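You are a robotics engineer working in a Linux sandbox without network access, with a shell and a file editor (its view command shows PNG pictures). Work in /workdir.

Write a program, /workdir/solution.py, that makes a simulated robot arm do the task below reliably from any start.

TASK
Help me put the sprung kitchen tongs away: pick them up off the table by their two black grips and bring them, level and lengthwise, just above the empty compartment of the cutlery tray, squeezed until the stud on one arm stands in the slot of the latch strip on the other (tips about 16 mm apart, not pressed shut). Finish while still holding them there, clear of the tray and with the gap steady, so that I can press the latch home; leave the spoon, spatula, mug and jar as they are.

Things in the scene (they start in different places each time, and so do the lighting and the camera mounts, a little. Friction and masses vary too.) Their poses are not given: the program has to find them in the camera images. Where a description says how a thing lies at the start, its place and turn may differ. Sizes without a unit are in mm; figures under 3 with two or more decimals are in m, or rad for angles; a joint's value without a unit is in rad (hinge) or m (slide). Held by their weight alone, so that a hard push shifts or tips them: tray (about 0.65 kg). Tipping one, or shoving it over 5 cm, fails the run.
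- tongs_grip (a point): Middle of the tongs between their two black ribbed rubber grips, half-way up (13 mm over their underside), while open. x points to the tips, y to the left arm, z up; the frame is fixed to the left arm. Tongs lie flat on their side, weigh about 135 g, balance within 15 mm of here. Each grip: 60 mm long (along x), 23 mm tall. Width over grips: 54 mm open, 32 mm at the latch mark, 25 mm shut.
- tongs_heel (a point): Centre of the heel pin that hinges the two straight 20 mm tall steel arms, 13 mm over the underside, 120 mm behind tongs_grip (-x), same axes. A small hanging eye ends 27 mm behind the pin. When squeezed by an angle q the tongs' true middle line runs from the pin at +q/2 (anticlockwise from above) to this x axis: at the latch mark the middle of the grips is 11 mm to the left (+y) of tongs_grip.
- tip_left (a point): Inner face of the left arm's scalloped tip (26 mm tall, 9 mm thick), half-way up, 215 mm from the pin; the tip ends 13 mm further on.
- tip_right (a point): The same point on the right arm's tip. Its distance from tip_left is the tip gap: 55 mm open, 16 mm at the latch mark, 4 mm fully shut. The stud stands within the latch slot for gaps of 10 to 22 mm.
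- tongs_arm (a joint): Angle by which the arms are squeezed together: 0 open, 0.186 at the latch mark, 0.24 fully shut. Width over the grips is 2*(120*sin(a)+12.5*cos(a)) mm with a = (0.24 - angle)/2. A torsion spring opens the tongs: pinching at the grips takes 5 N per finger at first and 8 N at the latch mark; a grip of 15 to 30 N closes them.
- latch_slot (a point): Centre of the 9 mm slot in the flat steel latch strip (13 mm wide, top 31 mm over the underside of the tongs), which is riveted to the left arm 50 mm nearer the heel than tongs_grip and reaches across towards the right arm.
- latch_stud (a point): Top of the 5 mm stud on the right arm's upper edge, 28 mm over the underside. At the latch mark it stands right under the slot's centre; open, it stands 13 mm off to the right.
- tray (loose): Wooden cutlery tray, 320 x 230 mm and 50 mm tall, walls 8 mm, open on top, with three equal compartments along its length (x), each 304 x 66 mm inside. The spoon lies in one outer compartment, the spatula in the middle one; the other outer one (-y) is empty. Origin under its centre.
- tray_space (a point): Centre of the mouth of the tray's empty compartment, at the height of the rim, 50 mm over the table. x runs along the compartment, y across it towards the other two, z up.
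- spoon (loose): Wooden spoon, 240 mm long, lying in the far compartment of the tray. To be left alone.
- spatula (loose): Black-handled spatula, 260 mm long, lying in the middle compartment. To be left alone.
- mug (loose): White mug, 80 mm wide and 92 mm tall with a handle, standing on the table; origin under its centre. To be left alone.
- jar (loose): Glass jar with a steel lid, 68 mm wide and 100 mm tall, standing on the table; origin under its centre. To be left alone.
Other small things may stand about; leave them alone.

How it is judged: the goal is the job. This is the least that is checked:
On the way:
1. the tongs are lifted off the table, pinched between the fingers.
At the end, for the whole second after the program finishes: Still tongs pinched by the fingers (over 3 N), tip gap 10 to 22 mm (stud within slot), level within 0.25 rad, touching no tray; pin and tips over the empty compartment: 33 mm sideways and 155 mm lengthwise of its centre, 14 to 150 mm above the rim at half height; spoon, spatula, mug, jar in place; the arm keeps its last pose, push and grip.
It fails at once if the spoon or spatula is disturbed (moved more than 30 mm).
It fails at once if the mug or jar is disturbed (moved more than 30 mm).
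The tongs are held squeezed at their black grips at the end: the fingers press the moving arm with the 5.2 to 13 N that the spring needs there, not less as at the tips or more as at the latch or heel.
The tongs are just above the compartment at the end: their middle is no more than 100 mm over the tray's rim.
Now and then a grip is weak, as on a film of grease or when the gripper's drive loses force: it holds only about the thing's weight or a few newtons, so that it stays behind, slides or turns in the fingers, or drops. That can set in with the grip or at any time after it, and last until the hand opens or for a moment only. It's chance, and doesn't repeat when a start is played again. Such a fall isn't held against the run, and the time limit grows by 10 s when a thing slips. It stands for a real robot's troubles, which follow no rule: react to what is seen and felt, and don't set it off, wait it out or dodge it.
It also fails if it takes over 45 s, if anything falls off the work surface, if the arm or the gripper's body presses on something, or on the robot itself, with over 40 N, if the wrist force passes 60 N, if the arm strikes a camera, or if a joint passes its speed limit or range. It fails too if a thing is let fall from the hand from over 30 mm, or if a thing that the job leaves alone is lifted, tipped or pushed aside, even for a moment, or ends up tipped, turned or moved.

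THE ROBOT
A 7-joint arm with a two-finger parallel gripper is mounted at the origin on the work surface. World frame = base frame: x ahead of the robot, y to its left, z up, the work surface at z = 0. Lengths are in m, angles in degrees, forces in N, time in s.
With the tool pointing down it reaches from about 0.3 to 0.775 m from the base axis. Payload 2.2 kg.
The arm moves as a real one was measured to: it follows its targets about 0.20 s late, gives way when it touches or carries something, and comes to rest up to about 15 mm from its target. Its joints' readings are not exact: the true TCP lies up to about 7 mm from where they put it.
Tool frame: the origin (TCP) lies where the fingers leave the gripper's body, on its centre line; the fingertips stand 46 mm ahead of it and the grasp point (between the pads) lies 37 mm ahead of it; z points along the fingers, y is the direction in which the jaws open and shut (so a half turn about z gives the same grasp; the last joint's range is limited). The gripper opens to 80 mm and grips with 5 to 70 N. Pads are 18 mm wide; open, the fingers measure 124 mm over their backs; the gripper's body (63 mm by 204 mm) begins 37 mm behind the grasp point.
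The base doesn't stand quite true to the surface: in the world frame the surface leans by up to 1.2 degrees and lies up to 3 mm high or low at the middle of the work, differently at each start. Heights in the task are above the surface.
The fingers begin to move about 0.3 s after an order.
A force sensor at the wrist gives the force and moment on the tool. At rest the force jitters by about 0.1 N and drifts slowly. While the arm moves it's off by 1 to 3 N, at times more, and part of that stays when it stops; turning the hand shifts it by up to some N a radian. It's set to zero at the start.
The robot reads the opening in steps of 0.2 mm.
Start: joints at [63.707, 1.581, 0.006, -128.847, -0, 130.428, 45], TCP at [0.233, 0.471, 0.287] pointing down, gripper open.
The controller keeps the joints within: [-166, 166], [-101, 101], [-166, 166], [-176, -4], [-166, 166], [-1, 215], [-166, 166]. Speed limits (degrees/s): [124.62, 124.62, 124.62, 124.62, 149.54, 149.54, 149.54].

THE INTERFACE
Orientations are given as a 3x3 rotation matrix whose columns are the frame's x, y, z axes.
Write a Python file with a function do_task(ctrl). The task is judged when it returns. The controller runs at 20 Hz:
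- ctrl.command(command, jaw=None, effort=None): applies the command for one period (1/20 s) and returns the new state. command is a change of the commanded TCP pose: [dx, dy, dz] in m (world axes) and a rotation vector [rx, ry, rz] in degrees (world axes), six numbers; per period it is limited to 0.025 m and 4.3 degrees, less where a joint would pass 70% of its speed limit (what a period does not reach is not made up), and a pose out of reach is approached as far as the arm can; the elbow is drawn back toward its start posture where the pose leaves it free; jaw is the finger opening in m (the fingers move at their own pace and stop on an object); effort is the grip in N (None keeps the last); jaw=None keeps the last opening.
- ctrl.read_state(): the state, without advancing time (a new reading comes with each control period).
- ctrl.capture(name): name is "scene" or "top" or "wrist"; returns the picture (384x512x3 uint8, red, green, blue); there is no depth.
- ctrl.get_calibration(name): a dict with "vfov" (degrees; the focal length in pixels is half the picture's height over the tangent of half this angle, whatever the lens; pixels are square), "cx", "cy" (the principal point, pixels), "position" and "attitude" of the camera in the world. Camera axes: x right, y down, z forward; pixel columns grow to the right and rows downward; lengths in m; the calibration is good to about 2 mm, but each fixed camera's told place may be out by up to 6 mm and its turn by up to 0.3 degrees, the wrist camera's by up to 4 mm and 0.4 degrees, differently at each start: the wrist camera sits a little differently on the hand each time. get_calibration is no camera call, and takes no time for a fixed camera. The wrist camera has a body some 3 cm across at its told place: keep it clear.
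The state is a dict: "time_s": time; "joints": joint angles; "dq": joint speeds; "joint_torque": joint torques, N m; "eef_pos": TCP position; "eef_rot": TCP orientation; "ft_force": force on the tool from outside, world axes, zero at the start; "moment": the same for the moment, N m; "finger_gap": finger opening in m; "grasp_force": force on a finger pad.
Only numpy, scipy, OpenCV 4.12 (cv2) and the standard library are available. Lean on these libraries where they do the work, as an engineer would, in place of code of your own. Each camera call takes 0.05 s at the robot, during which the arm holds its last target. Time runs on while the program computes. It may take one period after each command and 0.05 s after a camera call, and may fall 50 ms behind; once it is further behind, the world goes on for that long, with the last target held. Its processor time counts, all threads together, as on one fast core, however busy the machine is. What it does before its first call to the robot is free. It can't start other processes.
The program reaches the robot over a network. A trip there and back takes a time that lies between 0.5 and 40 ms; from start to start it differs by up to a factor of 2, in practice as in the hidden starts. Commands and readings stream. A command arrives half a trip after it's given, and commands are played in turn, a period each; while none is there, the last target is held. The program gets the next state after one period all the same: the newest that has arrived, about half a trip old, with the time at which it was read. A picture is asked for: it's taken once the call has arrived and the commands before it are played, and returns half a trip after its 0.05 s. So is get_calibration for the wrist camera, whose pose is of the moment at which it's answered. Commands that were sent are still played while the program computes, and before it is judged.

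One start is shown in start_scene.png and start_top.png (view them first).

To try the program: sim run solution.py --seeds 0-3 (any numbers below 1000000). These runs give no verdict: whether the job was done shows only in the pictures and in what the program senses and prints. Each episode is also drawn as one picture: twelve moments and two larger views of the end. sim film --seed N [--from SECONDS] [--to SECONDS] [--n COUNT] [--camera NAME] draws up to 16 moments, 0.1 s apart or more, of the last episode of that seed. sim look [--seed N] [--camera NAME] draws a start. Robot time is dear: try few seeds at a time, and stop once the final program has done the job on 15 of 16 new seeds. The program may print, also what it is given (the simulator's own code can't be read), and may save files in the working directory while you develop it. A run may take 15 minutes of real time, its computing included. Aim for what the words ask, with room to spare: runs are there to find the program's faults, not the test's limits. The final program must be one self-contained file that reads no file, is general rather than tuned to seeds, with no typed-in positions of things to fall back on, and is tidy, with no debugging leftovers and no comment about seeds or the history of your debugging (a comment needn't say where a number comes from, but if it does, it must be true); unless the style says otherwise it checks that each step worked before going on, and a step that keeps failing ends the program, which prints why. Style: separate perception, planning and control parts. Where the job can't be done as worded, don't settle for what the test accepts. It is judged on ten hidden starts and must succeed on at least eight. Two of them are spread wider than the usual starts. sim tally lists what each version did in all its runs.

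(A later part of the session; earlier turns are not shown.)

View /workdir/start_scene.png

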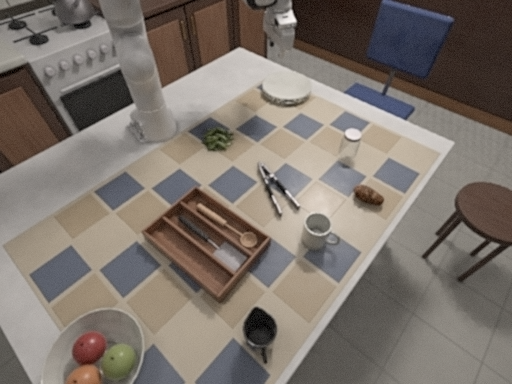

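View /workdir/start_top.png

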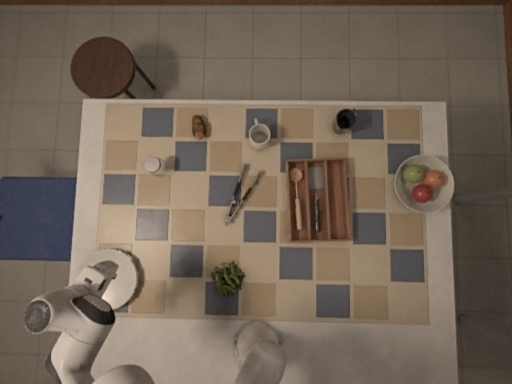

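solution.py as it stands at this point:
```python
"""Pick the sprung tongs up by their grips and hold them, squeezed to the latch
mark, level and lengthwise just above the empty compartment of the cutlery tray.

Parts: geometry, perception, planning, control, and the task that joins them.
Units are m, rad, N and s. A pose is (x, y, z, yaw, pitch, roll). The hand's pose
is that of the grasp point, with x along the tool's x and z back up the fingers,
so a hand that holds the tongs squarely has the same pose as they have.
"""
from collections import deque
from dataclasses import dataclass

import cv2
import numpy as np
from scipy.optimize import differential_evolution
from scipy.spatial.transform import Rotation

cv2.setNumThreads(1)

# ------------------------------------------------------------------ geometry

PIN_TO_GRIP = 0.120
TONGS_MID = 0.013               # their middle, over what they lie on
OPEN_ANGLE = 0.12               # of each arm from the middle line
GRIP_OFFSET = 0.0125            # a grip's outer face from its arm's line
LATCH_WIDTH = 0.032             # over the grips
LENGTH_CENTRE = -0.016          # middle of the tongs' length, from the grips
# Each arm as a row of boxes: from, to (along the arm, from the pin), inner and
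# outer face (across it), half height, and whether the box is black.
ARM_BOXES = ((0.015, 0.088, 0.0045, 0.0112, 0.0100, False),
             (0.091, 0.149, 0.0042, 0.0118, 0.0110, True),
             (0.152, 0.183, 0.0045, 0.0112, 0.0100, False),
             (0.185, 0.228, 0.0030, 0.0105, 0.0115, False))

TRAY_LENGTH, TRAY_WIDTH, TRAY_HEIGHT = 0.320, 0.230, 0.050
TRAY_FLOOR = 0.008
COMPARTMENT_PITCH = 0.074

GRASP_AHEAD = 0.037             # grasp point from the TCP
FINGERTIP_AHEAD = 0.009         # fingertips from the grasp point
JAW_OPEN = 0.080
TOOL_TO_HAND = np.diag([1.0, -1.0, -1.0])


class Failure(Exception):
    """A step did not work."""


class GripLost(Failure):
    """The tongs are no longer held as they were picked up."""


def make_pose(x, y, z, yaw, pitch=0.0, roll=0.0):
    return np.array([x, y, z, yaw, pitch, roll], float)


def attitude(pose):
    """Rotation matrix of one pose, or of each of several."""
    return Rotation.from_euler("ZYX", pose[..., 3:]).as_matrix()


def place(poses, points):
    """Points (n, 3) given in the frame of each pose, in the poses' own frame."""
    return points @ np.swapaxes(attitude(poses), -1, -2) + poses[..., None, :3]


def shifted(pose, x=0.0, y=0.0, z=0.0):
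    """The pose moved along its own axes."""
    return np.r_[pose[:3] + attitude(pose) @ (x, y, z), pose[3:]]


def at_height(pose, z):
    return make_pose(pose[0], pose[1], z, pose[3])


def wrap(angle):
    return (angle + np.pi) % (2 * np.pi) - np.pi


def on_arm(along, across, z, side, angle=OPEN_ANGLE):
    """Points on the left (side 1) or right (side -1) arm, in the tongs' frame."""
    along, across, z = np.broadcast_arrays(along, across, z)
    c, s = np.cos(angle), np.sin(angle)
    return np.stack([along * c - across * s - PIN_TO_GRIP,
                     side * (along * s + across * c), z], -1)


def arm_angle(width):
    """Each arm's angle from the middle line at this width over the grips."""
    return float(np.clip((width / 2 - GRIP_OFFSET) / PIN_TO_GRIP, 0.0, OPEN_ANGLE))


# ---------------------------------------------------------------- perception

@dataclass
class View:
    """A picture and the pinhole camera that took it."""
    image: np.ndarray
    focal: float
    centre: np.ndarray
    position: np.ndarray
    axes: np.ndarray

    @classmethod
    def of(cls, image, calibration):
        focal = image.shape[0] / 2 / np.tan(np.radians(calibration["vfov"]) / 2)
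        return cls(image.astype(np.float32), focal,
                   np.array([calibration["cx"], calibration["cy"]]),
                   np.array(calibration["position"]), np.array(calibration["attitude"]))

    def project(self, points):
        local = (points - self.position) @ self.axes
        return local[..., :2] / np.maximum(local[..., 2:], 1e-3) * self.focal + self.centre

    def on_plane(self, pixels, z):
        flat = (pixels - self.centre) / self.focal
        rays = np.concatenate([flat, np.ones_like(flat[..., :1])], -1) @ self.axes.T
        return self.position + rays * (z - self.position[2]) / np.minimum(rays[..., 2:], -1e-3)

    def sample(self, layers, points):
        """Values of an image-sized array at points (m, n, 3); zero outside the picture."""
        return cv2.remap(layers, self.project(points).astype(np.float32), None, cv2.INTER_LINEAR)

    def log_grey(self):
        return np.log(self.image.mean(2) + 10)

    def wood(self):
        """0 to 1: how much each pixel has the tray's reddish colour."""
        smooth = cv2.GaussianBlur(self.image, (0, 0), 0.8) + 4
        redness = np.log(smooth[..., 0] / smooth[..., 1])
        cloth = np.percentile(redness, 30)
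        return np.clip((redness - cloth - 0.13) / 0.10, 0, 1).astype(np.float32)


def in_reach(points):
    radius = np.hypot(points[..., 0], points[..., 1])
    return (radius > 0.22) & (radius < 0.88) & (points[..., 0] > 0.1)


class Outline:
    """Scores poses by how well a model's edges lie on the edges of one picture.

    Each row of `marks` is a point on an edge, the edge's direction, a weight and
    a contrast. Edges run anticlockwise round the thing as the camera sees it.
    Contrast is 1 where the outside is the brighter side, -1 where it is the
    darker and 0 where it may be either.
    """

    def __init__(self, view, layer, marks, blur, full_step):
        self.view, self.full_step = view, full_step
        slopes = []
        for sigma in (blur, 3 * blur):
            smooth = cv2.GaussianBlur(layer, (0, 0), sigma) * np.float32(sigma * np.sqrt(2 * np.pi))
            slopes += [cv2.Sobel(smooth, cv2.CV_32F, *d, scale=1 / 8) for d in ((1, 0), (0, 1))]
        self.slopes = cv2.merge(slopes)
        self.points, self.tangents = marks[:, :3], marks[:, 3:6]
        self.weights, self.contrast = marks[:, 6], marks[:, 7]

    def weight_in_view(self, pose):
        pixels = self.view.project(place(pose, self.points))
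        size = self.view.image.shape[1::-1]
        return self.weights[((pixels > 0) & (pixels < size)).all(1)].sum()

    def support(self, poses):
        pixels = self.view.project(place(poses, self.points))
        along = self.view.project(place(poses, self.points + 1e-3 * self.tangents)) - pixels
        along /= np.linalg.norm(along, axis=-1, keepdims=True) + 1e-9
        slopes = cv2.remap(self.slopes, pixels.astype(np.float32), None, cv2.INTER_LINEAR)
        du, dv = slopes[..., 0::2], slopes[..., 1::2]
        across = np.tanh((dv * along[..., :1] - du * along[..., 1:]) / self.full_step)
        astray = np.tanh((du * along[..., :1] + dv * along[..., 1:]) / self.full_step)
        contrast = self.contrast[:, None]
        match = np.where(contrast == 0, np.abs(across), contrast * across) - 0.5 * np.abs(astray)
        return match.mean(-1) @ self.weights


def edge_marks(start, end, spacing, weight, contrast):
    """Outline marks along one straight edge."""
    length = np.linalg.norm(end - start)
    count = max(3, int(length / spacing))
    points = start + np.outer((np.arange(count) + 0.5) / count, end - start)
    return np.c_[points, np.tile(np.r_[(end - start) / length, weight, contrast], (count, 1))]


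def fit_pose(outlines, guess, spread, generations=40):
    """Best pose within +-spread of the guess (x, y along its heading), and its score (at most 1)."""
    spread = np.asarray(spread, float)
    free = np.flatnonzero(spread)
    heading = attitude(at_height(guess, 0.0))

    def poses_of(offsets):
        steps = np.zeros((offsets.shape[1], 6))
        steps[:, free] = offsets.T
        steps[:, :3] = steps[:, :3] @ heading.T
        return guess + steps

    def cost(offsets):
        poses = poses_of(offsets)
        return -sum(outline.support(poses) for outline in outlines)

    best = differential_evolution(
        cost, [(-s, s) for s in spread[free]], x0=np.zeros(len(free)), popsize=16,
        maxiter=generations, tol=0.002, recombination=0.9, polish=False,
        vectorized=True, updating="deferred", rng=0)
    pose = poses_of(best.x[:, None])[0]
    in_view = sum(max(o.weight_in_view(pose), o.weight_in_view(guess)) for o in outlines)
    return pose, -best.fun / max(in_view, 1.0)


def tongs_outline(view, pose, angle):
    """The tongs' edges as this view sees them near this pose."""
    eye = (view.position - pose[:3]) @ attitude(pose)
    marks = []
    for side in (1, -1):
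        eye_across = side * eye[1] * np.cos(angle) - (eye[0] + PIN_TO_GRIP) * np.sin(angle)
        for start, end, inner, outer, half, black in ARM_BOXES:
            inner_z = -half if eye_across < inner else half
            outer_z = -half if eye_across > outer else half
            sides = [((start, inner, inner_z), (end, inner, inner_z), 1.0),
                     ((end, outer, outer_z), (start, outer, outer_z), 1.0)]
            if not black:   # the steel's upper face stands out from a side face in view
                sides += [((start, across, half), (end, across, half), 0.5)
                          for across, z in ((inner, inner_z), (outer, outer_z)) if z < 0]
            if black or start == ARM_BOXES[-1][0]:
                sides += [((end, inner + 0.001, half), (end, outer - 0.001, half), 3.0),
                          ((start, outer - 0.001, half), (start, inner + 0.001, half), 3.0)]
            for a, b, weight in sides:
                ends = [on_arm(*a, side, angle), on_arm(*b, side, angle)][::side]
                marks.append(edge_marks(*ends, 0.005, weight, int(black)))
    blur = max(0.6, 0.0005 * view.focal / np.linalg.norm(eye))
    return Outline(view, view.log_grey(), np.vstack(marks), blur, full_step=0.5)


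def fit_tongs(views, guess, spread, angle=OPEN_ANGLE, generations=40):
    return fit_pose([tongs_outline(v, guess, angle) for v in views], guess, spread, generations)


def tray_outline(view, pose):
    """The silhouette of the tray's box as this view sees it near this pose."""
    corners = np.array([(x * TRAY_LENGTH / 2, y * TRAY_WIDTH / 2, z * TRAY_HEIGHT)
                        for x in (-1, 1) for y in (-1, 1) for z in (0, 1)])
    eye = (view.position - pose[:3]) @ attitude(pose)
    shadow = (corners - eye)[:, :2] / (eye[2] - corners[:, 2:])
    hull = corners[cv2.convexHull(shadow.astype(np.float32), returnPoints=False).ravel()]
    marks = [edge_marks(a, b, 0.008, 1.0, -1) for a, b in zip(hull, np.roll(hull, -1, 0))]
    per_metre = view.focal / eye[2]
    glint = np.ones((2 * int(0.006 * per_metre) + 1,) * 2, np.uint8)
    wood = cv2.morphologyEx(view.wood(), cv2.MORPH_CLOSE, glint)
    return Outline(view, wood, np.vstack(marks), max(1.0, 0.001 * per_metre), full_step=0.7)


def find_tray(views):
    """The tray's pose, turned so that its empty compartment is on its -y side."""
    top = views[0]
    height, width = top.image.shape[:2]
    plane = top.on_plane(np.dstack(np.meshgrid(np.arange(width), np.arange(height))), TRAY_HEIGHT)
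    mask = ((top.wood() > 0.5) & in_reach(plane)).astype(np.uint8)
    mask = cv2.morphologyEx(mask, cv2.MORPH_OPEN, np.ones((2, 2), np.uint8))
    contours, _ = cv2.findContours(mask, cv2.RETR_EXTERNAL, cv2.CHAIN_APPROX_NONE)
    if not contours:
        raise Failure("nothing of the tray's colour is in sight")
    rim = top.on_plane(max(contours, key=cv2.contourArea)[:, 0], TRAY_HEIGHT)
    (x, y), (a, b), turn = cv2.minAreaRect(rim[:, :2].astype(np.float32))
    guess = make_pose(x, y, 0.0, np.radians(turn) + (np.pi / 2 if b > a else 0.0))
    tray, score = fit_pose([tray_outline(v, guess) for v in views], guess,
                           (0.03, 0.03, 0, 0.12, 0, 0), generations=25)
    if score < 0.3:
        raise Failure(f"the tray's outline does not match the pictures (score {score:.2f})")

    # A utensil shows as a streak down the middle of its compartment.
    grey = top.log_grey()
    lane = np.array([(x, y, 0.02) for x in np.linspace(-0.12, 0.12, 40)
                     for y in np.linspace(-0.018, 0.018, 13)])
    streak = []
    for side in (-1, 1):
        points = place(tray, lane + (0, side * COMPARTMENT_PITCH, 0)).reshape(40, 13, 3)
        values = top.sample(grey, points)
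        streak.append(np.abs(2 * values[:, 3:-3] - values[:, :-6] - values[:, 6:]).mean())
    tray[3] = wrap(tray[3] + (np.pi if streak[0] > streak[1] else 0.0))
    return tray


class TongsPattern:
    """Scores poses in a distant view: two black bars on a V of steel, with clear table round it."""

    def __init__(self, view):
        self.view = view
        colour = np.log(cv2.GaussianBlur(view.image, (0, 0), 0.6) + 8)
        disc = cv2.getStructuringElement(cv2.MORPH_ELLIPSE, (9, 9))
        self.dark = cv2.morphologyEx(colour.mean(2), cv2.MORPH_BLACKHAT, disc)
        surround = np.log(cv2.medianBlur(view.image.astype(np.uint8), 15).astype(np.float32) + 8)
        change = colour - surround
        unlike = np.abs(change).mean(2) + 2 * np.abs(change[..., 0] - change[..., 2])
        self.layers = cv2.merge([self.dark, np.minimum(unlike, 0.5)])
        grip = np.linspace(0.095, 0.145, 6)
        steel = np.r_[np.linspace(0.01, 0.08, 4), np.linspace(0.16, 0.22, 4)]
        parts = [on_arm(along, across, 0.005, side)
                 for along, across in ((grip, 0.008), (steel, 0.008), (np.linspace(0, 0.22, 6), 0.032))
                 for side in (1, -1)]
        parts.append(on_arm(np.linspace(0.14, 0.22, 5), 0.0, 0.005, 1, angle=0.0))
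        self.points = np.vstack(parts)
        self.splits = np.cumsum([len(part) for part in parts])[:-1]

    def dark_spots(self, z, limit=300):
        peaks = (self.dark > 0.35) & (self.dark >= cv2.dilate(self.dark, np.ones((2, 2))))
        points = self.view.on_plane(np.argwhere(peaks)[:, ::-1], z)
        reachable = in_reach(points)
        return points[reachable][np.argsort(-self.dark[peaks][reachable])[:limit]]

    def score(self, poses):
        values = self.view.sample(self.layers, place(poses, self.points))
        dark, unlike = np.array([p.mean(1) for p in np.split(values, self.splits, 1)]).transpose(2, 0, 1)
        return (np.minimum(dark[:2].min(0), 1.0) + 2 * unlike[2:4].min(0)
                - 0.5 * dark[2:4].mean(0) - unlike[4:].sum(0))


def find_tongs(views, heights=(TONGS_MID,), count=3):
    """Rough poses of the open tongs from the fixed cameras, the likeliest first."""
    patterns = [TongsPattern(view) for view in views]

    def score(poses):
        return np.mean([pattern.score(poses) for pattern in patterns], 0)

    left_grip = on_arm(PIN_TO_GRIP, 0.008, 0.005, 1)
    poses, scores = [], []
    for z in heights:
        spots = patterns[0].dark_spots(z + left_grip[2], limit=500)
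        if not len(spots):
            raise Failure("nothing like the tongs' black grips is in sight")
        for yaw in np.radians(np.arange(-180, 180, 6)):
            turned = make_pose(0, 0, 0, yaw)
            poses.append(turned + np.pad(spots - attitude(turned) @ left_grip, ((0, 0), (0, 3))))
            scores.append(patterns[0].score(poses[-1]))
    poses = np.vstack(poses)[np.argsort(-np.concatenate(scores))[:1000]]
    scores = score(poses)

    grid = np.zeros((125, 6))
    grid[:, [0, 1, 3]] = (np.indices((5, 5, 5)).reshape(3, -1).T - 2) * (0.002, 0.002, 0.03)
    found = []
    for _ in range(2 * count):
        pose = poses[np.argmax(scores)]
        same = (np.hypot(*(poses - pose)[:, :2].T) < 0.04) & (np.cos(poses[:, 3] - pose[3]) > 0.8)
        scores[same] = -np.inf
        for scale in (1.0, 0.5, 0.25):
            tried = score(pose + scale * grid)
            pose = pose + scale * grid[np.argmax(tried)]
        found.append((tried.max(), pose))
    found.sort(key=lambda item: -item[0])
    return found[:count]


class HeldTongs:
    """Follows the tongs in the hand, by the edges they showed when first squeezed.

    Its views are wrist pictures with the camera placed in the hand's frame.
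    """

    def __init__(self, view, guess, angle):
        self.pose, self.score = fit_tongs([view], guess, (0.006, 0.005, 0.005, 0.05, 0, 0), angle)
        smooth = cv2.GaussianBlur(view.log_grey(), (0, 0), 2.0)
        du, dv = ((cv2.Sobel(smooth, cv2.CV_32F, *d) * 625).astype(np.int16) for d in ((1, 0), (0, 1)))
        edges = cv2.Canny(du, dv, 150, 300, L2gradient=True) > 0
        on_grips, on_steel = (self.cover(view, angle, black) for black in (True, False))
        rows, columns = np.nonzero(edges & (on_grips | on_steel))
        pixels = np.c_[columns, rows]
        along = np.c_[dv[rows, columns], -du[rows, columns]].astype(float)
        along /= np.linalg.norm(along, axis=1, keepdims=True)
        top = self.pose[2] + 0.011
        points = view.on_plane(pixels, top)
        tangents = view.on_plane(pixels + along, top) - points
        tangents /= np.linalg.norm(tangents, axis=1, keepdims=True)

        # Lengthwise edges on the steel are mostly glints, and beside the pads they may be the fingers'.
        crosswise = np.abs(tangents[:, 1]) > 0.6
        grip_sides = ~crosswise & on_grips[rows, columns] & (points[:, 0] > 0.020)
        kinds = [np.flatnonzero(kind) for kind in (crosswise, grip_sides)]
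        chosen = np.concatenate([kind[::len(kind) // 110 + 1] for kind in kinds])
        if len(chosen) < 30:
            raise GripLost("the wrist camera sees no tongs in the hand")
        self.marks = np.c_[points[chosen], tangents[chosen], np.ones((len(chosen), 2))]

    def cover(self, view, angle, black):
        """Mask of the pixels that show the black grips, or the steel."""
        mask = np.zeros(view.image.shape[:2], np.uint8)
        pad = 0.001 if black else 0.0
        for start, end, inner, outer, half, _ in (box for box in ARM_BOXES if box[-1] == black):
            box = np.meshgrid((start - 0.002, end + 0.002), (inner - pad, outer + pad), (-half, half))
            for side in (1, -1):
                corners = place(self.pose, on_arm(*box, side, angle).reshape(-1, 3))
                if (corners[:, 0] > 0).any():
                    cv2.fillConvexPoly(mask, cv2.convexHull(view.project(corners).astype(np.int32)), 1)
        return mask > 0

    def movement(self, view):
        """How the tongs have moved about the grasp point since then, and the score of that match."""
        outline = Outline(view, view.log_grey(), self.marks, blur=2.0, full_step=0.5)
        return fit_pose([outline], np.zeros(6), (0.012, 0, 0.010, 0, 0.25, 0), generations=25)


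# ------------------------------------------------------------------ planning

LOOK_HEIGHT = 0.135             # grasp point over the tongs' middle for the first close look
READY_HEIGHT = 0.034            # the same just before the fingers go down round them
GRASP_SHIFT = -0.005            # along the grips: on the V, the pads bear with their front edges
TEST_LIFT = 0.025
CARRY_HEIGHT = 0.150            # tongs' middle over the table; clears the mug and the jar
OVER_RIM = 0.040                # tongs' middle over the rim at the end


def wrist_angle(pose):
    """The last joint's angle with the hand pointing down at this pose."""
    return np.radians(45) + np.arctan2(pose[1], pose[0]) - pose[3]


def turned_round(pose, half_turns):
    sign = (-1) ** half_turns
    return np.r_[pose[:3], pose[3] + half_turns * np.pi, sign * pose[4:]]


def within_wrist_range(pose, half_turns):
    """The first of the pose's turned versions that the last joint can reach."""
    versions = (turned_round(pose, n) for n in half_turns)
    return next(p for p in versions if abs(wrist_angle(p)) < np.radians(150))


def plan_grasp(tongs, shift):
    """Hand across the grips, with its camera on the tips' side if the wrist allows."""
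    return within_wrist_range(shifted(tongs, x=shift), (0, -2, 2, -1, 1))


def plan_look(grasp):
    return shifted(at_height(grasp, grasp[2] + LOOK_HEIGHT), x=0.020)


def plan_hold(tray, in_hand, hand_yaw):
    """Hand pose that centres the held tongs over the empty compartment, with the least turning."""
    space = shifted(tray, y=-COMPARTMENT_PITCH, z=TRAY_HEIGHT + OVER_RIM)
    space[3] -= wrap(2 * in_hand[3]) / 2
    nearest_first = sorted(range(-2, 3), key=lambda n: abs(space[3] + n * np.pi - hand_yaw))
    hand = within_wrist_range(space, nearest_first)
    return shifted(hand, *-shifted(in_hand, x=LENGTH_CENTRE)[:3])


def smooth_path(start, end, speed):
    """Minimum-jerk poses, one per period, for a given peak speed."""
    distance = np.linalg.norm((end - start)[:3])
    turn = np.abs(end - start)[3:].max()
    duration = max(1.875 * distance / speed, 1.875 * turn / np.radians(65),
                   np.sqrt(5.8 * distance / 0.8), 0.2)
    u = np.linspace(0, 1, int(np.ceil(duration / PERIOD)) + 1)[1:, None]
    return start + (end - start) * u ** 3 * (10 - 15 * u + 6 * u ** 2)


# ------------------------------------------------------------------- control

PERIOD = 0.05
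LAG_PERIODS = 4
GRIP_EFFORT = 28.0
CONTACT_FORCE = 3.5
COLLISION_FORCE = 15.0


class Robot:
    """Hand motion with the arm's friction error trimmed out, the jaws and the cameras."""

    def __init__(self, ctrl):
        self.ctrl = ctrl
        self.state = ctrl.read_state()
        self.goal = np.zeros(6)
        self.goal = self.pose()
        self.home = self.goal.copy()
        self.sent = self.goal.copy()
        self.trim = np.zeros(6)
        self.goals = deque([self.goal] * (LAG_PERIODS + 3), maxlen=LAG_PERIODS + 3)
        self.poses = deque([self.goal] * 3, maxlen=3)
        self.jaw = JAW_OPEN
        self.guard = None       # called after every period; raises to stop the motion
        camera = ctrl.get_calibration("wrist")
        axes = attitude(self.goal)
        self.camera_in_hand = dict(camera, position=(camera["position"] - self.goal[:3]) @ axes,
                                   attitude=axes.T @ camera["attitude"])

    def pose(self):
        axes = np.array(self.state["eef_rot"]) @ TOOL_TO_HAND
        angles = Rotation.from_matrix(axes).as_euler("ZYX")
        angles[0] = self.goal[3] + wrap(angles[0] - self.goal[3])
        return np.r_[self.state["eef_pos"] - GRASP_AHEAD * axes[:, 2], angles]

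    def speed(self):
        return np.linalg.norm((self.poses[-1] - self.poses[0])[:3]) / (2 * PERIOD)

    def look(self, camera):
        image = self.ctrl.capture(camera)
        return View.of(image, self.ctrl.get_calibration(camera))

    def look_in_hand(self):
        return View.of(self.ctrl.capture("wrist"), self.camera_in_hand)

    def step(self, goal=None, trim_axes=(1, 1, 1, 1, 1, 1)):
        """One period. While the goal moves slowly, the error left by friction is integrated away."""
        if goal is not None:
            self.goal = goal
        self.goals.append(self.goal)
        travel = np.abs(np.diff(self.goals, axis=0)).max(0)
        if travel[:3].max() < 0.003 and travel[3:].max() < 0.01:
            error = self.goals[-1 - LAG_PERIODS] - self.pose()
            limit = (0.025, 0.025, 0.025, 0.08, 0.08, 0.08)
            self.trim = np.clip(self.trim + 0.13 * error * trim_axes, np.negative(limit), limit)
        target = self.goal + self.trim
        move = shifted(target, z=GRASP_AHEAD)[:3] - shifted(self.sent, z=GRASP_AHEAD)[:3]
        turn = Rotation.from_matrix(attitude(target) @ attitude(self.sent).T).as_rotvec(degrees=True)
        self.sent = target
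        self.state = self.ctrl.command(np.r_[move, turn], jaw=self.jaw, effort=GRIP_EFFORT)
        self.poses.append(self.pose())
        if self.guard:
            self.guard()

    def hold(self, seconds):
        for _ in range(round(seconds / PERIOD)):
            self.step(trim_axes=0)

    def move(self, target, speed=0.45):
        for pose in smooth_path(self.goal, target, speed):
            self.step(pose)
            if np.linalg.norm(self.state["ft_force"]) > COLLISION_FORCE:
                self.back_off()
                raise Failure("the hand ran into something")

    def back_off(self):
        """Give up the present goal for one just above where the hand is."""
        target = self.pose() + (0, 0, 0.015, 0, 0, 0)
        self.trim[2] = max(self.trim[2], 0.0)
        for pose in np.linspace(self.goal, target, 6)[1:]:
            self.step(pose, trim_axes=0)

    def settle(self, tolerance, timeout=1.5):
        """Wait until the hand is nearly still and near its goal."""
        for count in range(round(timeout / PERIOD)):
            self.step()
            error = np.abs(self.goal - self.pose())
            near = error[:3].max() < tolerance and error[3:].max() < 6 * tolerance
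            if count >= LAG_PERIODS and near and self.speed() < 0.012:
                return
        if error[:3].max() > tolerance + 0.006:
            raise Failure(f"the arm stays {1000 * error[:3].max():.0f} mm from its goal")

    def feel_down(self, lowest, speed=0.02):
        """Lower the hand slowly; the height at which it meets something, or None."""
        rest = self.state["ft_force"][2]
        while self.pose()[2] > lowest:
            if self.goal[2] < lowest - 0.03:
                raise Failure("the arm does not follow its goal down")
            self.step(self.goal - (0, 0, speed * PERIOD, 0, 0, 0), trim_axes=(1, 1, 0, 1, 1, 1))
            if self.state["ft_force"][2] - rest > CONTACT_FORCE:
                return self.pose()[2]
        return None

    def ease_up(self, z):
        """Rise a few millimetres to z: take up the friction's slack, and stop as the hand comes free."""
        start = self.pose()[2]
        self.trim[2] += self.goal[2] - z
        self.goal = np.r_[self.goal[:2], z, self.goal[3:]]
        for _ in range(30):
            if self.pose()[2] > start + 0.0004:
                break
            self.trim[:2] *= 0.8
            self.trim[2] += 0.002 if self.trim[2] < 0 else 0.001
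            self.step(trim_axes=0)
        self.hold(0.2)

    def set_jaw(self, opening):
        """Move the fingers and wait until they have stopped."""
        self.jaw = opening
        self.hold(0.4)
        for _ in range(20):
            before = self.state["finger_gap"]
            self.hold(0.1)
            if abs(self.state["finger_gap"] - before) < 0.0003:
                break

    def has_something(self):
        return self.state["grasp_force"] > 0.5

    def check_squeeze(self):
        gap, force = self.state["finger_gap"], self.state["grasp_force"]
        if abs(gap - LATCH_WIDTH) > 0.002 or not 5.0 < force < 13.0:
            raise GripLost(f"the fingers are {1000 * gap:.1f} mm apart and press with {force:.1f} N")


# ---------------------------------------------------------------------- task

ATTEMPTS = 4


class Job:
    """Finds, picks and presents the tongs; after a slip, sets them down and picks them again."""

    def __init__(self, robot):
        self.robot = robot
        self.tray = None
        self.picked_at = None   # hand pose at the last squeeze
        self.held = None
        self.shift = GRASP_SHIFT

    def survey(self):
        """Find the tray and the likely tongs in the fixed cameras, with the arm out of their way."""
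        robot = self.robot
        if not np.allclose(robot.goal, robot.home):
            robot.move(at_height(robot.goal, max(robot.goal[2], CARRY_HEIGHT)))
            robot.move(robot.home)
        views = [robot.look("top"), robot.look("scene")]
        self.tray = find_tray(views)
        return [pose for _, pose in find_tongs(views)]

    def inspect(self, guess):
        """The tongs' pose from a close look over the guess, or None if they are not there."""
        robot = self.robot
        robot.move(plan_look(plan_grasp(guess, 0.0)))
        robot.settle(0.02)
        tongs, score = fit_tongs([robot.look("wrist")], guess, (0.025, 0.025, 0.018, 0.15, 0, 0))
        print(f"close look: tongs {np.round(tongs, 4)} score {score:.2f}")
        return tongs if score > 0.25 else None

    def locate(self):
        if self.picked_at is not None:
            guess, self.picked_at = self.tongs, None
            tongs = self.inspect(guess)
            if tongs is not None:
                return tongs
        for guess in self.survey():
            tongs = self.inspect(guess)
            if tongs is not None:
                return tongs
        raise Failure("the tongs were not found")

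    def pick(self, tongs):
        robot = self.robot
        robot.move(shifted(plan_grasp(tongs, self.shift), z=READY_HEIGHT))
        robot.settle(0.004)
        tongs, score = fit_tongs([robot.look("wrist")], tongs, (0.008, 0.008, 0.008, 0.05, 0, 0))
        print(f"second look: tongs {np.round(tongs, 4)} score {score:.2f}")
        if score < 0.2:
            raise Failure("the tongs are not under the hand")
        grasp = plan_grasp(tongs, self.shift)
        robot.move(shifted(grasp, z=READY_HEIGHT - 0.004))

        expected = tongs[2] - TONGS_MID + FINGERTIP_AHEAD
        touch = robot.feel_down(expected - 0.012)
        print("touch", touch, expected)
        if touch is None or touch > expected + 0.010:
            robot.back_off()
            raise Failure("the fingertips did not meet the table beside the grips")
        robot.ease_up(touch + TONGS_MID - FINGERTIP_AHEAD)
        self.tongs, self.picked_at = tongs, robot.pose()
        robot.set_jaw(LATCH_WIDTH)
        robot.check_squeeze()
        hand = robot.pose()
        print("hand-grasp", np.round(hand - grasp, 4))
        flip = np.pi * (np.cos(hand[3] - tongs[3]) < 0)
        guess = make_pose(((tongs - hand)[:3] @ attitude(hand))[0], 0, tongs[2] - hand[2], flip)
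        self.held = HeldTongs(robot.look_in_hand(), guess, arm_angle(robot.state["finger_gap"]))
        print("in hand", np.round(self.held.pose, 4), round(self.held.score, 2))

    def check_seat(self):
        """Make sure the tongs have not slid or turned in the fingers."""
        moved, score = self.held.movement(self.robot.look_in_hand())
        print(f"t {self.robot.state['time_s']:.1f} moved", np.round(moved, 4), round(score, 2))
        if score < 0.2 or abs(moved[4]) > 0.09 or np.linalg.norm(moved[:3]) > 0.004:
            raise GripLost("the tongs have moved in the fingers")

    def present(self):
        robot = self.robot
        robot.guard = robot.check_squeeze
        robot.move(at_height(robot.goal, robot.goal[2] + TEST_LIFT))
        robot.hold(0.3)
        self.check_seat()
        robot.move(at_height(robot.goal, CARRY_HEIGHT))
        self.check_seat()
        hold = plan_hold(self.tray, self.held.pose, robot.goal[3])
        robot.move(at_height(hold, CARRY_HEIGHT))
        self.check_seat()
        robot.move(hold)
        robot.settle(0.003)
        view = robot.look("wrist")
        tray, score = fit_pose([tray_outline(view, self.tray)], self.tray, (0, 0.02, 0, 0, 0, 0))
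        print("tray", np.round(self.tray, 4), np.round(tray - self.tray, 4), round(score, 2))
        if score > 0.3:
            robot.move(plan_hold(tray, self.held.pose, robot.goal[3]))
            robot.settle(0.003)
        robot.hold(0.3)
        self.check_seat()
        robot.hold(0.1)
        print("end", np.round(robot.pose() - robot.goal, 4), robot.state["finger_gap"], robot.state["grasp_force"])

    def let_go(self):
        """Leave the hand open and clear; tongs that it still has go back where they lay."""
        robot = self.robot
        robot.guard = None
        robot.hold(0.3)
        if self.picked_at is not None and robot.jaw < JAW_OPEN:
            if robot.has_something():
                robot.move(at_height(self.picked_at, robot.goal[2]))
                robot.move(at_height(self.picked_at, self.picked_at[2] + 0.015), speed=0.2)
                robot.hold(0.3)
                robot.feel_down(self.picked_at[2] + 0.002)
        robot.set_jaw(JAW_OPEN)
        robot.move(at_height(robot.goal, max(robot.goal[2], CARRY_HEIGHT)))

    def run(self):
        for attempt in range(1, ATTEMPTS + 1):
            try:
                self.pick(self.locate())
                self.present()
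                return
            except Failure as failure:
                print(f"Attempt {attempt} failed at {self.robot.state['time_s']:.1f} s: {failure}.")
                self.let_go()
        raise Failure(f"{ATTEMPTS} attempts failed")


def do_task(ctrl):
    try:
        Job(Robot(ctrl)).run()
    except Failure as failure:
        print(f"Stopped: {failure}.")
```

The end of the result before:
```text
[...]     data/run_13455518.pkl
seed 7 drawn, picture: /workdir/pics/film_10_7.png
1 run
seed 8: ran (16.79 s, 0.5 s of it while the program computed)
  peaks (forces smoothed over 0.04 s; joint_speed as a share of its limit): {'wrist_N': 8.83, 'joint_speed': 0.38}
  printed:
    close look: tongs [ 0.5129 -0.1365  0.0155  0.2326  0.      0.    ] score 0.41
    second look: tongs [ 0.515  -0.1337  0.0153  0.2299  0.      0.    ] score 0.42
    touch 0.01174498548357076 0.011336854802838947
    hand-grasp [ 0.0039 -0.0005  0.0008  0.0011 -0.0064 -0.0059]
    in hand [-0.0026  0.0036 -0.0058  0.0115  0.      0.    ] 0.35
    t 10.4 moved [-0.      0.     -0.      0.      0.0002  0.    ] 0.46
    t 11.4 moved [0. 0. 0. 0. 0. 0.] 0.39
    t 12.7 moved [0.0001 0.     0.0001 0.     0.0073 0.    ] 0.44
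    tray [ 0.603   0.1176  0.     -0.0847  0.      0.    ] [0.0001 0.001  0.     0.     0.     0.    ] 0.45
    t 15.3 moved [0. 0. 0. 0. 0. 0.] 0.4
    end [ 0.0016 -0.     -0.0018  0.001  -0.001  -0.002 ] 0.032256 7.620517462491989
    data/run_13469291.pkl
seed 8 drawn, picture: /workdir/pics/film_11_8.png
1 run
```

```bash
cd /workdir; sed -i 's/(0.025, 0.025, 0.018, 0.15, 0, 0)/(0.04, 0.025, 0.018, 0.18, 0, 0)/; s/^ATTEMPTS = 4/ATTEMPTS = 4/' solution.py
cat > dev/droplook.py <<'E'

def _locate(self, _l=Job.locate):
    if self.tray is None: return _l(self)
    r=self.robot; over=r.goal.copy()
    for dx,dy in ((0.02,0),(-0.05,0.04)):
        r.move(shifted(at_height(over,0.2),dx,dy)); r.settle(.02); r.look('wrist')
    self.survey(); raise SystemError
Job.locate=_locate
_do2=do_task
def do_task(c):
    try: _do2(c)
    except SystemError: pass
E
mk(){ (cat solution.py dev/rec.py; echo "KIND,DELAY='$1',$2"; cat dev/fault.py dev/droplook.py) > dev/run.py; }
mk drop 4.3; sim run dev/run.py --seeds 8-9 | grep -v "moved\|look:"; mk drop 3.3;  sim run dev/run.py --seeds 12| grep -v "moved\|look:"; ls -t data | head -3
```

```text
seed 8: ran (22.8 s, 0.69 s of it while the program computed)
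  peaks (forces smoothed over 0.04 s; joint_speed as a share of its limit): {'wrist_N': 8.39, 'joint_speed': 0.38}
  printed:
    touch 0.01175318728141534 0.01145168842258018
    hand-grasp [ 0.004  -0.0005  0.0009  0.0011 -0.0068 -0.0061]
    in hand [-0.0026  0.0034 -0.005   0.0223  0.      0.    ] 0.36
    Attempt 1 failed at 14.1 s: the fingers are 37.8 mm apart and press with 6.5 N.
    data/run_13501863.pkl
seed 9: ran (25.87 s, 0.76 s of it while the program computed)
  peaks (forces smoothed over 0.04 s; joint_speed as a share of its limit): {'wrist_N': 5.78, 'joint_speed': 0.67}
  printed:
    touch 0.010788048811583434 0.009779377076774634
    hand-grasp [ 0.0025  0.0002  0.0009  0.0005 -0.0039  0.0052]
    in hand [-0.0007 -0.0005 -0.0045  0.0197  0.      0.    ] 0.3
    Attempt 1 failed at 15.7 s: the fingers are 37.8 mm apart and press with 6.6 N.
    data/run_13502951.pkl
seed 8 drawn, picture: /workdir/pics/film_13_8.png
seed 9 drawn, picture: /workdir/pics/film_13_9.png
2 run
seed 12: ran (21.19 s, 0.67 s of it while the program computed)
  peaks (forces smoothed over 0.04 s; joint_speed as a share of its limit): {'wrist_N': 9.22, 'joint_speed': 0.37}
  printed:
    touch 0.008387395759213032 0.009233397025823355
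    hand-grasp [ 0.0025  0.0003 -0.001   0.0069 -0.0053  0.0052]
    in hand [-0.0012  0.0018 -0.0015 -0.0073  0.      0.    ] 0.32
    Attempt 1 failed at 12.6 s: the fingers are 37.8 mm apart and press with 6.5 N.
    data/run_13519201.pkl
seed 12 drawn, picture: /workdir/pics/film_14_12.png
1 run
run_13519201.pkl
run_13502951.pkl
run_13501863.pkl
```

```bash
cd /workdir; cat > dev/last.py <<'E'
import pickle,sys,numpy as np,cv2
ims=[]
for f in sys.argv[1:]:
  log,shots,cal=pickle.load(open(f,'rb'))
  for n,im,c,s in shots[-4:]:
    i=np.ascontiguousarray(im[...,::-1])
    if n=='top': i=cv2.resize(i[100:292,130:386],None,fx=2,fy=2,interpolation=cv2.INTER_CUBIC)
    ims.append(i)
cv2.imwrite('m.png',np.vstack([np.hstack(ims[i:i+4]) for i in range(0,len(ims),4)]))
E
python3 dev/last.py data/run_135*
```

View /workdir/m.png

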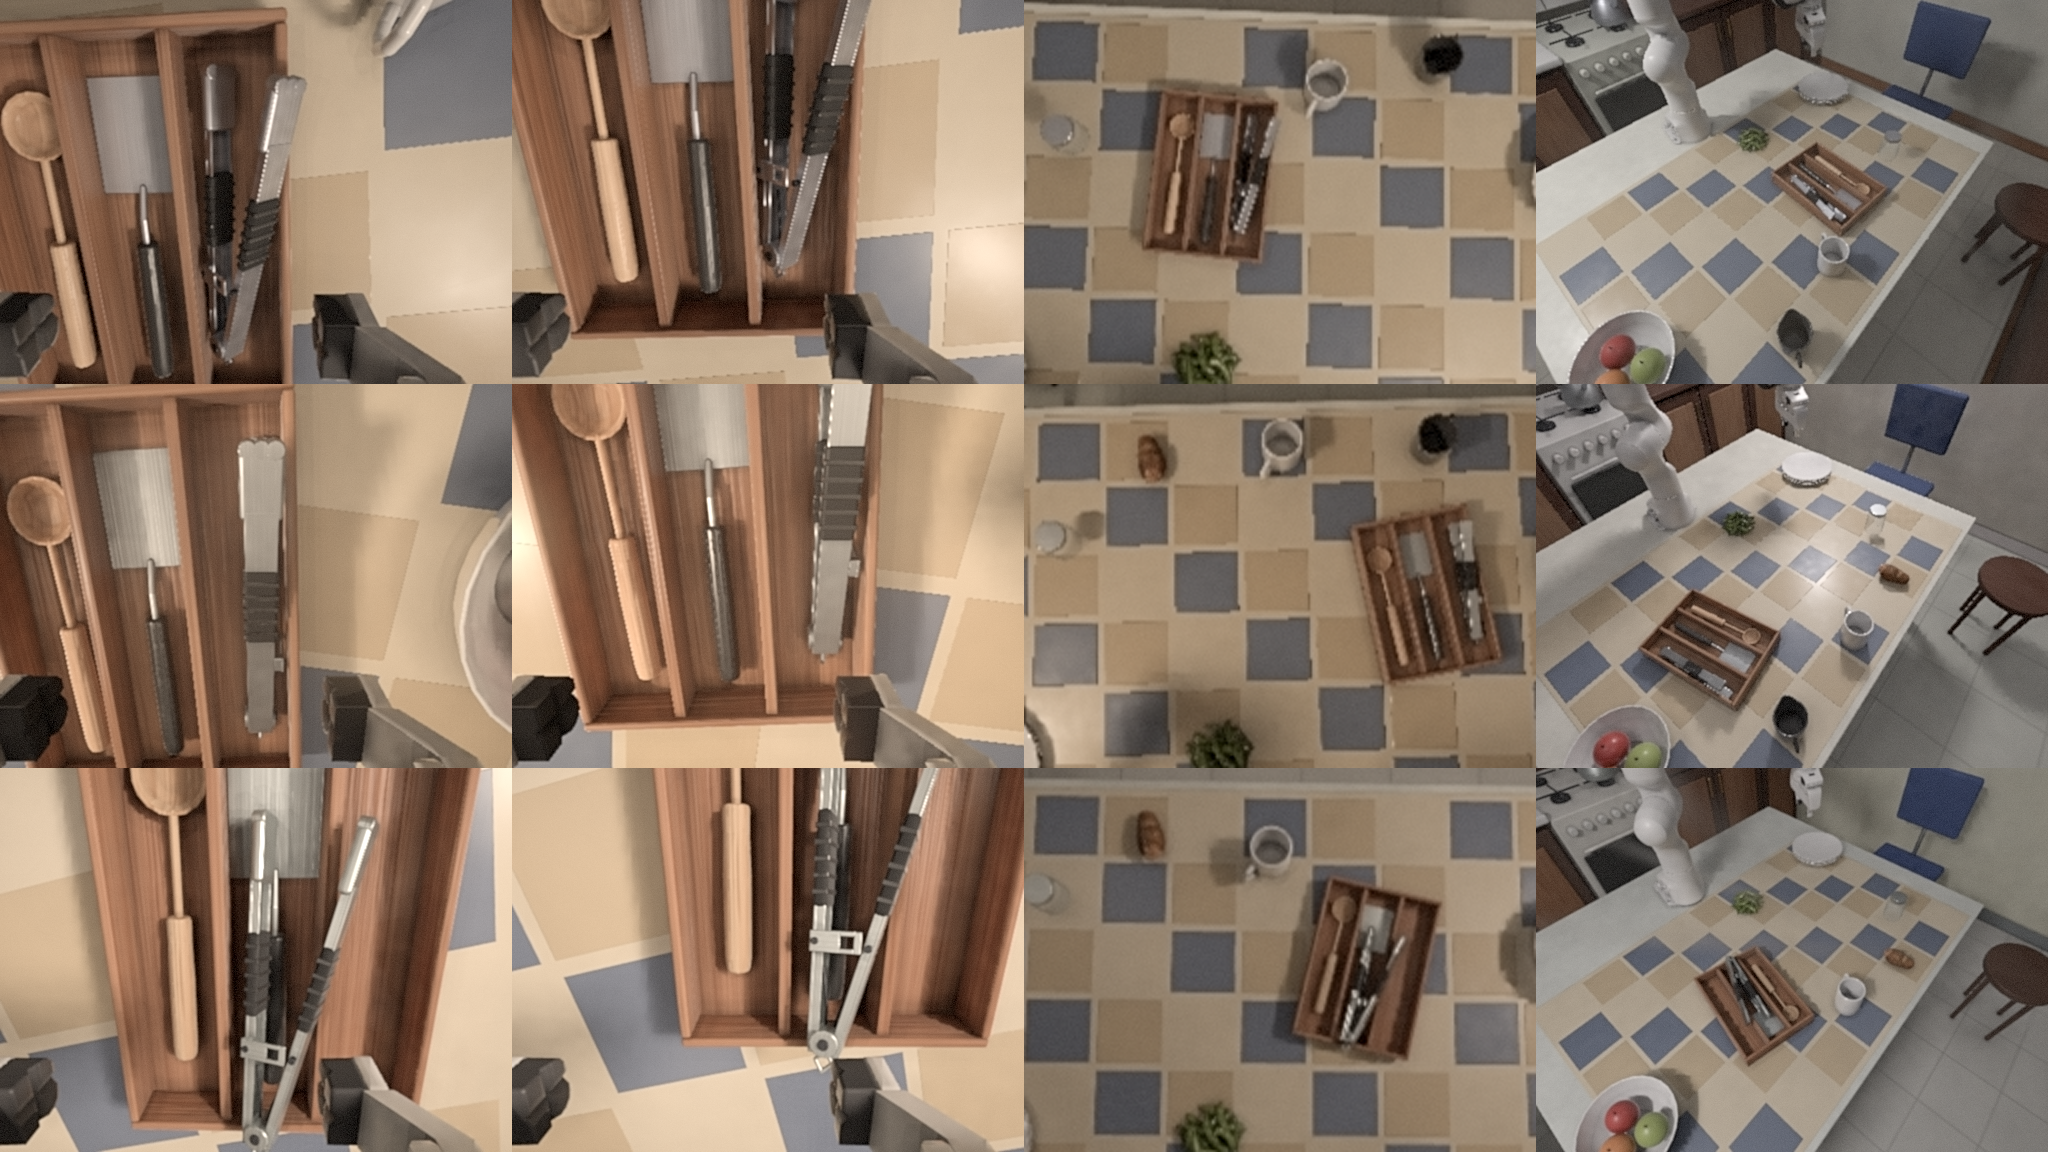

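```bash
cd /workdir; python3 - <<'E'
s=open('solution.py').read()
a=s.index("ATTEMPTS = 4")
s=s[:a]+'''ATTEMPTS = 4
MIN_MATCH = 0.22                # lowest score that counts as having seen the thing
MAX_TURN, MAX_SLIDE = 0.09, 0.004   # of the tongs in the fingers


class Job:
    """Finds, picks and presents the tongs; after a slip, sets them down and picks them again."""

    def __init__(self, robot):
        self.robot = robot
        self.tray = None
        self.tongs = None       # where they were last seen lying, while they may still be there
        self.picked_at = None   # hand pose at the last squeeze
        self.held = None
        self.shift = GRASP_SHIFT

    def rise(self):
        goal = self.robot.goal
        if goal[2] < CARRY_HEIGHT:
            self.robot.move(at_height(goal, CARRY_HEIGHT))

    def survey(self):
        """Find the tray and the likely tongs in the fixed cameras, with the arm out of their way."""
        robot = self.robot
        if not np.allclose(robot.goal, robot.home):
            robot.move(robot.home, speed=0.35)
        views = [robot.look("top"), robot.look("scene")]
        self.tray = find_tray(views)
        return [pose for pose in find_tongs(views) if fingers_clear_tray(pose, self.tray)]

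    def inspect(self, guess):
        """Look closely at a guess, and note the tongs' pose if they are there."""
        robot = self.robot
        robot.move(plan_look(plan_grasp(guess, 0.0)))
        robot.settle(0.02)
        view = robot.look("wrist")
        tongs, score = max((fit_tongs([view], turned_round(guess, n), (0.04, 0.025, 0.018, 0.18, 0, 0))
                            for n in (0, 1)), key=lambda fit: fit[1])
        self.tongs = tongs if score > MIN_MATCH + 0.05 else None
        return self.tongs is not None

    def locate(self):
        if self.tongs is not None and self.inspect(self.tongs):
            return
        if not any(self.inspect(guess) for guess in self.survey()):
            raise Failure("the tongs are not lying flat on the table, clear of the tray")

    def pick(self):
        """Straddle the grips, find the table by touch, and squeeze to the latch mark."""
        robot = self.robot
        robot.move(shifted(plan_grasp(self.tongs, self.shift), z=READY_HEIGHT))
        robot.settle(0.004)
        tongs, score = fit_tongs([robot.look("wrist")], self.tongs, (0.008, 0.008, 0.008, 0.05, 0, 0))
        if score < MIN_MATCH:
            raise Failure("the tongs are not under the hand")
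        self.tongs = tongs
        robot.move(shifted(plan_grasp(tongs, self.shift), z=READY_HEIGHT - 0.004))

        expected = tongs[2] - TONGS_MID + FINGERTIP_AHEAD
        touch = robot.feel_down(expected - 0.012)
        if touch is None or touch > expected + 0.010:
            robot.back_off()
            raise Failure("the fingertips did not meet the table beside the grips")
        robot.ease_up(touch + TONGS_MID - FINGERTIP_AHEAD)

        self.picked_at = robot.pose()
        robot.set_jaw(LATCH_WIDTH)
        robot.check_squeeze()
        self.held = HeldTongs(robot.look_in_hand(), expected_in_hand(tongs, robot.pose()),
                              arm_angle(robot.state["finger_gap"]))

    def check_seat(self):
        """Make sure the tongs have not slid or turned in the fingers."""
        moved, score = self.held.movement(self.robot.look_in_hand())
        if score < MIN_MATCH:
            raise GripLost("the tongs are not where they were in the fingers")
        if abs(moved[4]) > MAX_TURN:
            sinking_end = np.sign(moved[4] * np.cos(self.held.pose[3]))
            self.shift = float(np.clip(self.shift + 0.006 * sinking_end, -0.017, 0.007))
            raise GripLost(f"the tongs have turned {abs(moved[4]):.2f} rad in the fingers")
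        if np.linalg.norm(moved[:3]) > MAX_SLIDE:
            raise GripLost(f"the tongs have slid {1000 * np.linalg.norm(moved[:3]):.0f} mm in the fingers")

    def present(self):
        """Carry the tongs to their place over the compartment, watching the grip all the way."""
        robot = self.robot
        robot.guard = robot.check_squeeze
        robot.move(at_height(robot.goal, robot.goal[2] + TEST_LIFT))
        robot.hold(0.3)
        self.check_seat()
        self.rise()
        self.check_seat()
        hold = plan_hold(self.tray, self.held.pose, robot.goal[3])
        robot.move(at_height(hold, CARRY_HEIGHT))
        self.check_seat()
        robot.move(hold)
        robot.settle(0.004)

        # Line up on the tray's near wall, unless the tongs hide it from the wrist camera.
        if np.cos(hold[3] - self.tray[3]) > 0:
            outline = tray_outline(robot.look("wrist"), self.tray)
            tray, score = fit_pose([outline], self.tray, (0, 0.016, 0, 0, 0, 0))
            if score > MIN_MATCH:
                robot.move(plan_hold(tray, self.held.pose, robot.goal[3]))
                robot.settle(0.004)
        robot.hold(0.3)
        self.check_seat()
        robot.hold(0.1)

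    def put_back(self):
        """Clamp the slipping tongs shut and set them down where they lay."""
        robot = self.robot
        robot.guard = robot.check_holding
        robot.jaw = 0.0
        if not same_place(robot.goal, self.picked_at):
            self.rise()
            robot.move(at_height(self.picked_at, CARRY_HEIGHT))
        if robot.goal[2] > self.picked_at[2] + 0.020:
            robot.move(at_height(self.picked_at, self.picked_at[2] + 0.020), speed=0.2)
            robot.hold(0.3)
        robot.feel_down(self.picked_at[2] + 0.002)

    def let_go(self):
        """Leave the hand open, empty and clear of the table."""
        robot = self.robot
        robot.guard = None
        robot.hold(0.1)
        if robot.jaw < JAW_OPEN:
            try:
                robot.check_holding()
                self.put_back()
            except GripLost as loss:
                print(f"At {robot.state['time_s']:.1f} s {loss}.")
                if not same_place(robot.goal, self.picked_at):
                    self.tongs = None
            robot.guard = None
            robot.set_jaw(JAW_OPEN)
        self.rise()

    def run(self):
        robot = self.robot
        for attempt in range(1, ATTEMPTS + 1):
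            try:
                self.locate()
                self.pick()
                self.present()
            except Failure as failure:
                print(f"Attempt {attempt} failed at {robot.state['time_s']:.1f} s: {failure}.")
                self.let_go()
            else:
                print(f"Holding the tongs over the empty compartment, "
                      f"{1000 * robot.state['finger_gap']:.1f} mm wide at the grips, "
                      f"with {robot.state['grasp_force']:.1f} N.")
                return
        raise Failure(f"{ATTEMPTS} attempts failed")


def do_task(ctrl):
    try:
        Job(Robot(ctrl)).run()
    except Failure as failure:
        print(f"Stopped: {failure}.")
'''
s=s.replace('''    def has_something(self):
        return self.state["grasp_force"] > 0.5
''','''    def check_holding(self):
        if self.state["grasp_force"] < 0.3 and self.state["finger_gap"] < LATCH_WIDTH + 0.002:
            raise GripLost("the tongs are out of the hand")
''')
s=s.replace('''def plan_hold(''','''def fingers_clear_tray(tongs, tray):
    """Whether both fingers could go down beside the grips of these tongs outside the tray."""
    fingers = place(tongs, np.array([(0.0, y, 0.0) for y in (-0.045, 0.045)]))
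    local = np.abs((fingers - tray[:3]) @ attitude(tray))
    return not ((local[:, 0] < TRAY_LENGTH / 2) & (local[:, 1] < TRAY_WIDTH / 2)).any()


def expected_in_hand(tongs, hand):
    """The tongs' pose in the hand's frame once the fingers have centred them."""
    ahead, _, up = (tongs - hand)[:3] @ attitude(hand)
    return make_pose(ahead, 0.0, up, wrap(tongs[3] - hand[3]))


def plan_hold(''')
s=s.replace('''def wrap(''','''def same_place(a, b):
    return np.hypot(*(a - b)[:2]) < 0.03


def wrap(''')
s=s.replace("    return found[:count]","    return [pose for _, pose in found[:count]]")
s=s.replace("GRASP_SHIFT = -0.005 ","GRASP_SHIFT = -0.007 ")
s=s.replace("TRAY_FLOOR = 0.008\n","")
s=s.replace("self.pose, self.score = fit_tongs([view], guess, (0.006, 0.005, 0.005, 0.05, 0, 0), angle)","self.pose, _ = fit_tongs([view], guess, (0.006, 0.005, 0.005, 0.03, 0, 0), angle)")
# single plane for the rough search
a=s.index("def find_tongs"); b=s.index("    poses = np.vstack(poses)[np.argsort")
s=s[:a]+'''def find_tongs(views, count=4):
    """Rough poses of the open tongs on the table from the fixed cameras, the likeliest first."""
    patterns = [TongsPattern(view) for view in views]

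    def score(poses):
        return np.mean([pattern.score(poses) for pattern in patterns], 0)

    # Try each dark spot in the first view as the left grip, at every heading.
    left_grip = on_arm(PIN_TO_GRIP, 0.008, 0.005, 1)
    spots = patterns[0].dark_spots(TONGS_MID + left_grip[2])
    if not len(spots):
        raise Failure("nothing like the tongs' black grips is in sight")
    poses, scores = [], []
    for yaw in np.radians(np.arange(-180, 180, 6)):
        turned = make_pose(0, 0, 0, yaw)
        poses.append(turned + np.pad(spots - attitude(turned) @ left_grip, ((0, 0), (0, 3))))
        scores.append(patterns[0].score(poses[-1]))
'''+s[b:]
s=s.replace("def dark_spots(self, z, limit=300)","def dark_spots(self, z, limit=600)")
s=s.replace('''def fit_tongs(views, guess, spread, angle=OPEN_ANGLE, generations=40):
    return fit_pose([tongs_outline(v, guess, angle) for v in views], guess, spread, generations)''','''def fit_tongs(view, guess, spread, angle=OPEN_ANGLE):
    return fit_pose([tongs_outline(view, guess, angle)], guess, spread)''')
s=s.replace("fit_tongs([view],","fit_tongs(view,").replace('fit_tongs([robot.look("wrist")],','fit_tongs(robot.look("wrist"),')
open('solution.py','w').write(s)
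r=open('dev/rec.py').read()
r+='''
_fp=fit_pose
def fit_pose(o,g,sp,*a,**k):
    p,s=_fp(o,g,sp,*a,**k); print('   fit',np.round(np.array(sp)[:2],3),np.round(p[:5],4),round(s,2)); return p,s
'''
open('dev/rec.py','w').write(r)
E
mk(){ (cat solution.py dev/rec.py; echo "KIND,DELAY='$1',$2"; cat dev/fault.py) > dev/run.py; }
mk drop 2.5; sim run dev/run.py --seeds 13; (cat solution.py dev/rec.py; echo "GRASP_SHIFT=0.028") > dev/run.py; sim run dev/run.py --seeds 14
```

```text
seed 13: ran (35.09 s, 1.05 s of it while the program computed)
  peaks (forces smoothed over 0.04 s; joint_speed as a share of its limit): {'wrist_N': 7.64, 'joint_speed': 0.4}
  printed:
       fit [0.03 0.03] [0.6005 0.2502 0.     0.1829 0.    ] 0.55
       fit [0.04  0.025] [ 0.5198 -0.1201  0.0157  0.484   0.    ] 0.41
       fit [0.04  0.025] [ 0.5202 -0.1171  0.018   3.4447  0.    ] 0.15
       fit [0.008 0.008] [ 0.521  -0.1174  0.0161  0.4829  0.    ] 0.46
       fit [0.006 0.005] [ 0.0017 -0.0012 -0.0006  0.0108  0.    ] 0.38
       fit [0.012 0.   ] [ 0.      0.      0.      0.     -0.0021] 0.46
       fit [0.012 0.   ] [ 0.      0.      0.      0.     -0.0027] 0.41
    Attempt 1 failed at 12.2 s: the fingers are 37.8 mm apart and press with 6.6 N.
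    At 12.9 s the tongs are out of the hand.
       fit [0.03 0.03] [0.6005 0.2505 0.     0.1837 0.    ] 0.55
       fit [0.04  0.025] [0.5926 0.0237 0.0185 0.136  0.    ] 0.41
       fit [0.04  0.025] [0.5867 0.0527 0.0088 3.265  0.    ] 0.14
       fit [0.008 0.008] [0.5928 0.0265 0.0206 0.1412 0.    ] 0.44
       fit [0.006 0.005] [ 0.0016 -0.0008  0.0005 -0.0302  0.    ] 0.37
       fit [0.012 0.   ] [0. 0. 0. 0. 0.] 0.48
       fit [0.012 0.   ] [0. 0. 0. 0. 0.] 0.32
       fit [0.012 0.   ] [0. 0. 0. 0. 0.] 0.41
       fit [0.    0.016] [0.6015 0.2449 0.     0.1837 0.    ] 0.65
       fit [0.012 0.   ] [0. 0. 0. 0. 0.] 0.45
    Holding the tongs over the empty compartment, 32.3 mm wide at the grips, with 7.8 N.
    data/run_13645605.pkl
seed 13 drawn, picture: /workdir/pics/film_15_13.png
1 run
seed 14: stopped at 45.00 s: out of time (45.0 s, 1.23 s of it while the program computed)
  peaks (forces smoothed over 0.04 s; joint_speed as a share of its limit): {'wrist_N': 7.74, 'joint_speed': 0.31}
  printed:
       fit [0.03 0.03] [0.4637 0.1423 0.     0.1519 0.    ] 0.53
       fit [0.04  0.025] [ 0.5162 -0.1546  0.0148 -0.3774  0.    ] 0.37
       fit [0.04  0.025] [ 0.5181 -0.1562  0.0168  2.5405  0.    ] 0.14
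       fit [0.008 0.008] [ 0.5155 -0.154   0.0143 -0.3724  0.    ] 0.4
       fit [0.006 0.005] [-0.034   0.0004 -0.0028  0.0005  0.    ] 0.33
       fit [0.012 0.   ] [-0.0007  0.      0.0014  0.     -0.0704] 0.37
       fit [0.012 0.   ] [-0.0005  0.      0.0007  0.     -0.0797] 0.34
       fit [0.012 0.   ] [-0.0011  0.      0.0019  0.     -0.0552] 0.17
    Attempt 1 failed at 13.5 s: the tongs are not where they were in the fingers.
       fit [0.04  0.025] [ 0.5173 -0.1542  0.0146 -0.3819  0.    ] 0.37
       fit [0.04  0.025] [ 0.5184 -0.1565  0.0177  2.9491  0.    ] 0.13
       fit [0.008 0.008] [ 0.517  -0.1511  0.0124 -0.3728  0.    ] 0.4
       fit [0.006 0.005] [-0.0341  0.0006 -0.0084  0.0316  0.    ] 0.31
       fit [0.012 0.   ] [-0.0013  0.      0.0021  0.     -0.0429] 0.32
       fit [0.012 0.   ] [-0.0012  0.      0.0018  0.     -0.0534] 0.32
       fit [0.012 0.   ] [-0.0014  0.      0.0037  0.     -0.0144] 0.17
    Attempt 2 failed at 30.9 s: the tongs are not where they were in the fingers.
       fit [0.04  0.025] [ 0.5198 -0.1515  0.0155 -0.3681  0.    ] 0.37
       fit [0.04  0.025] [ 0.5206 -0.1543  0.0184  2.9485  0.    ] 0.13
       fit [0.008 0.008] [ 0.5189 -0.149   0.0128 -0.3741  0.    ] 0.4
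    data/run_13674711.pkl
seed 14 drawn, picture: /workdir/pics/film_16_14.png
1 run
```

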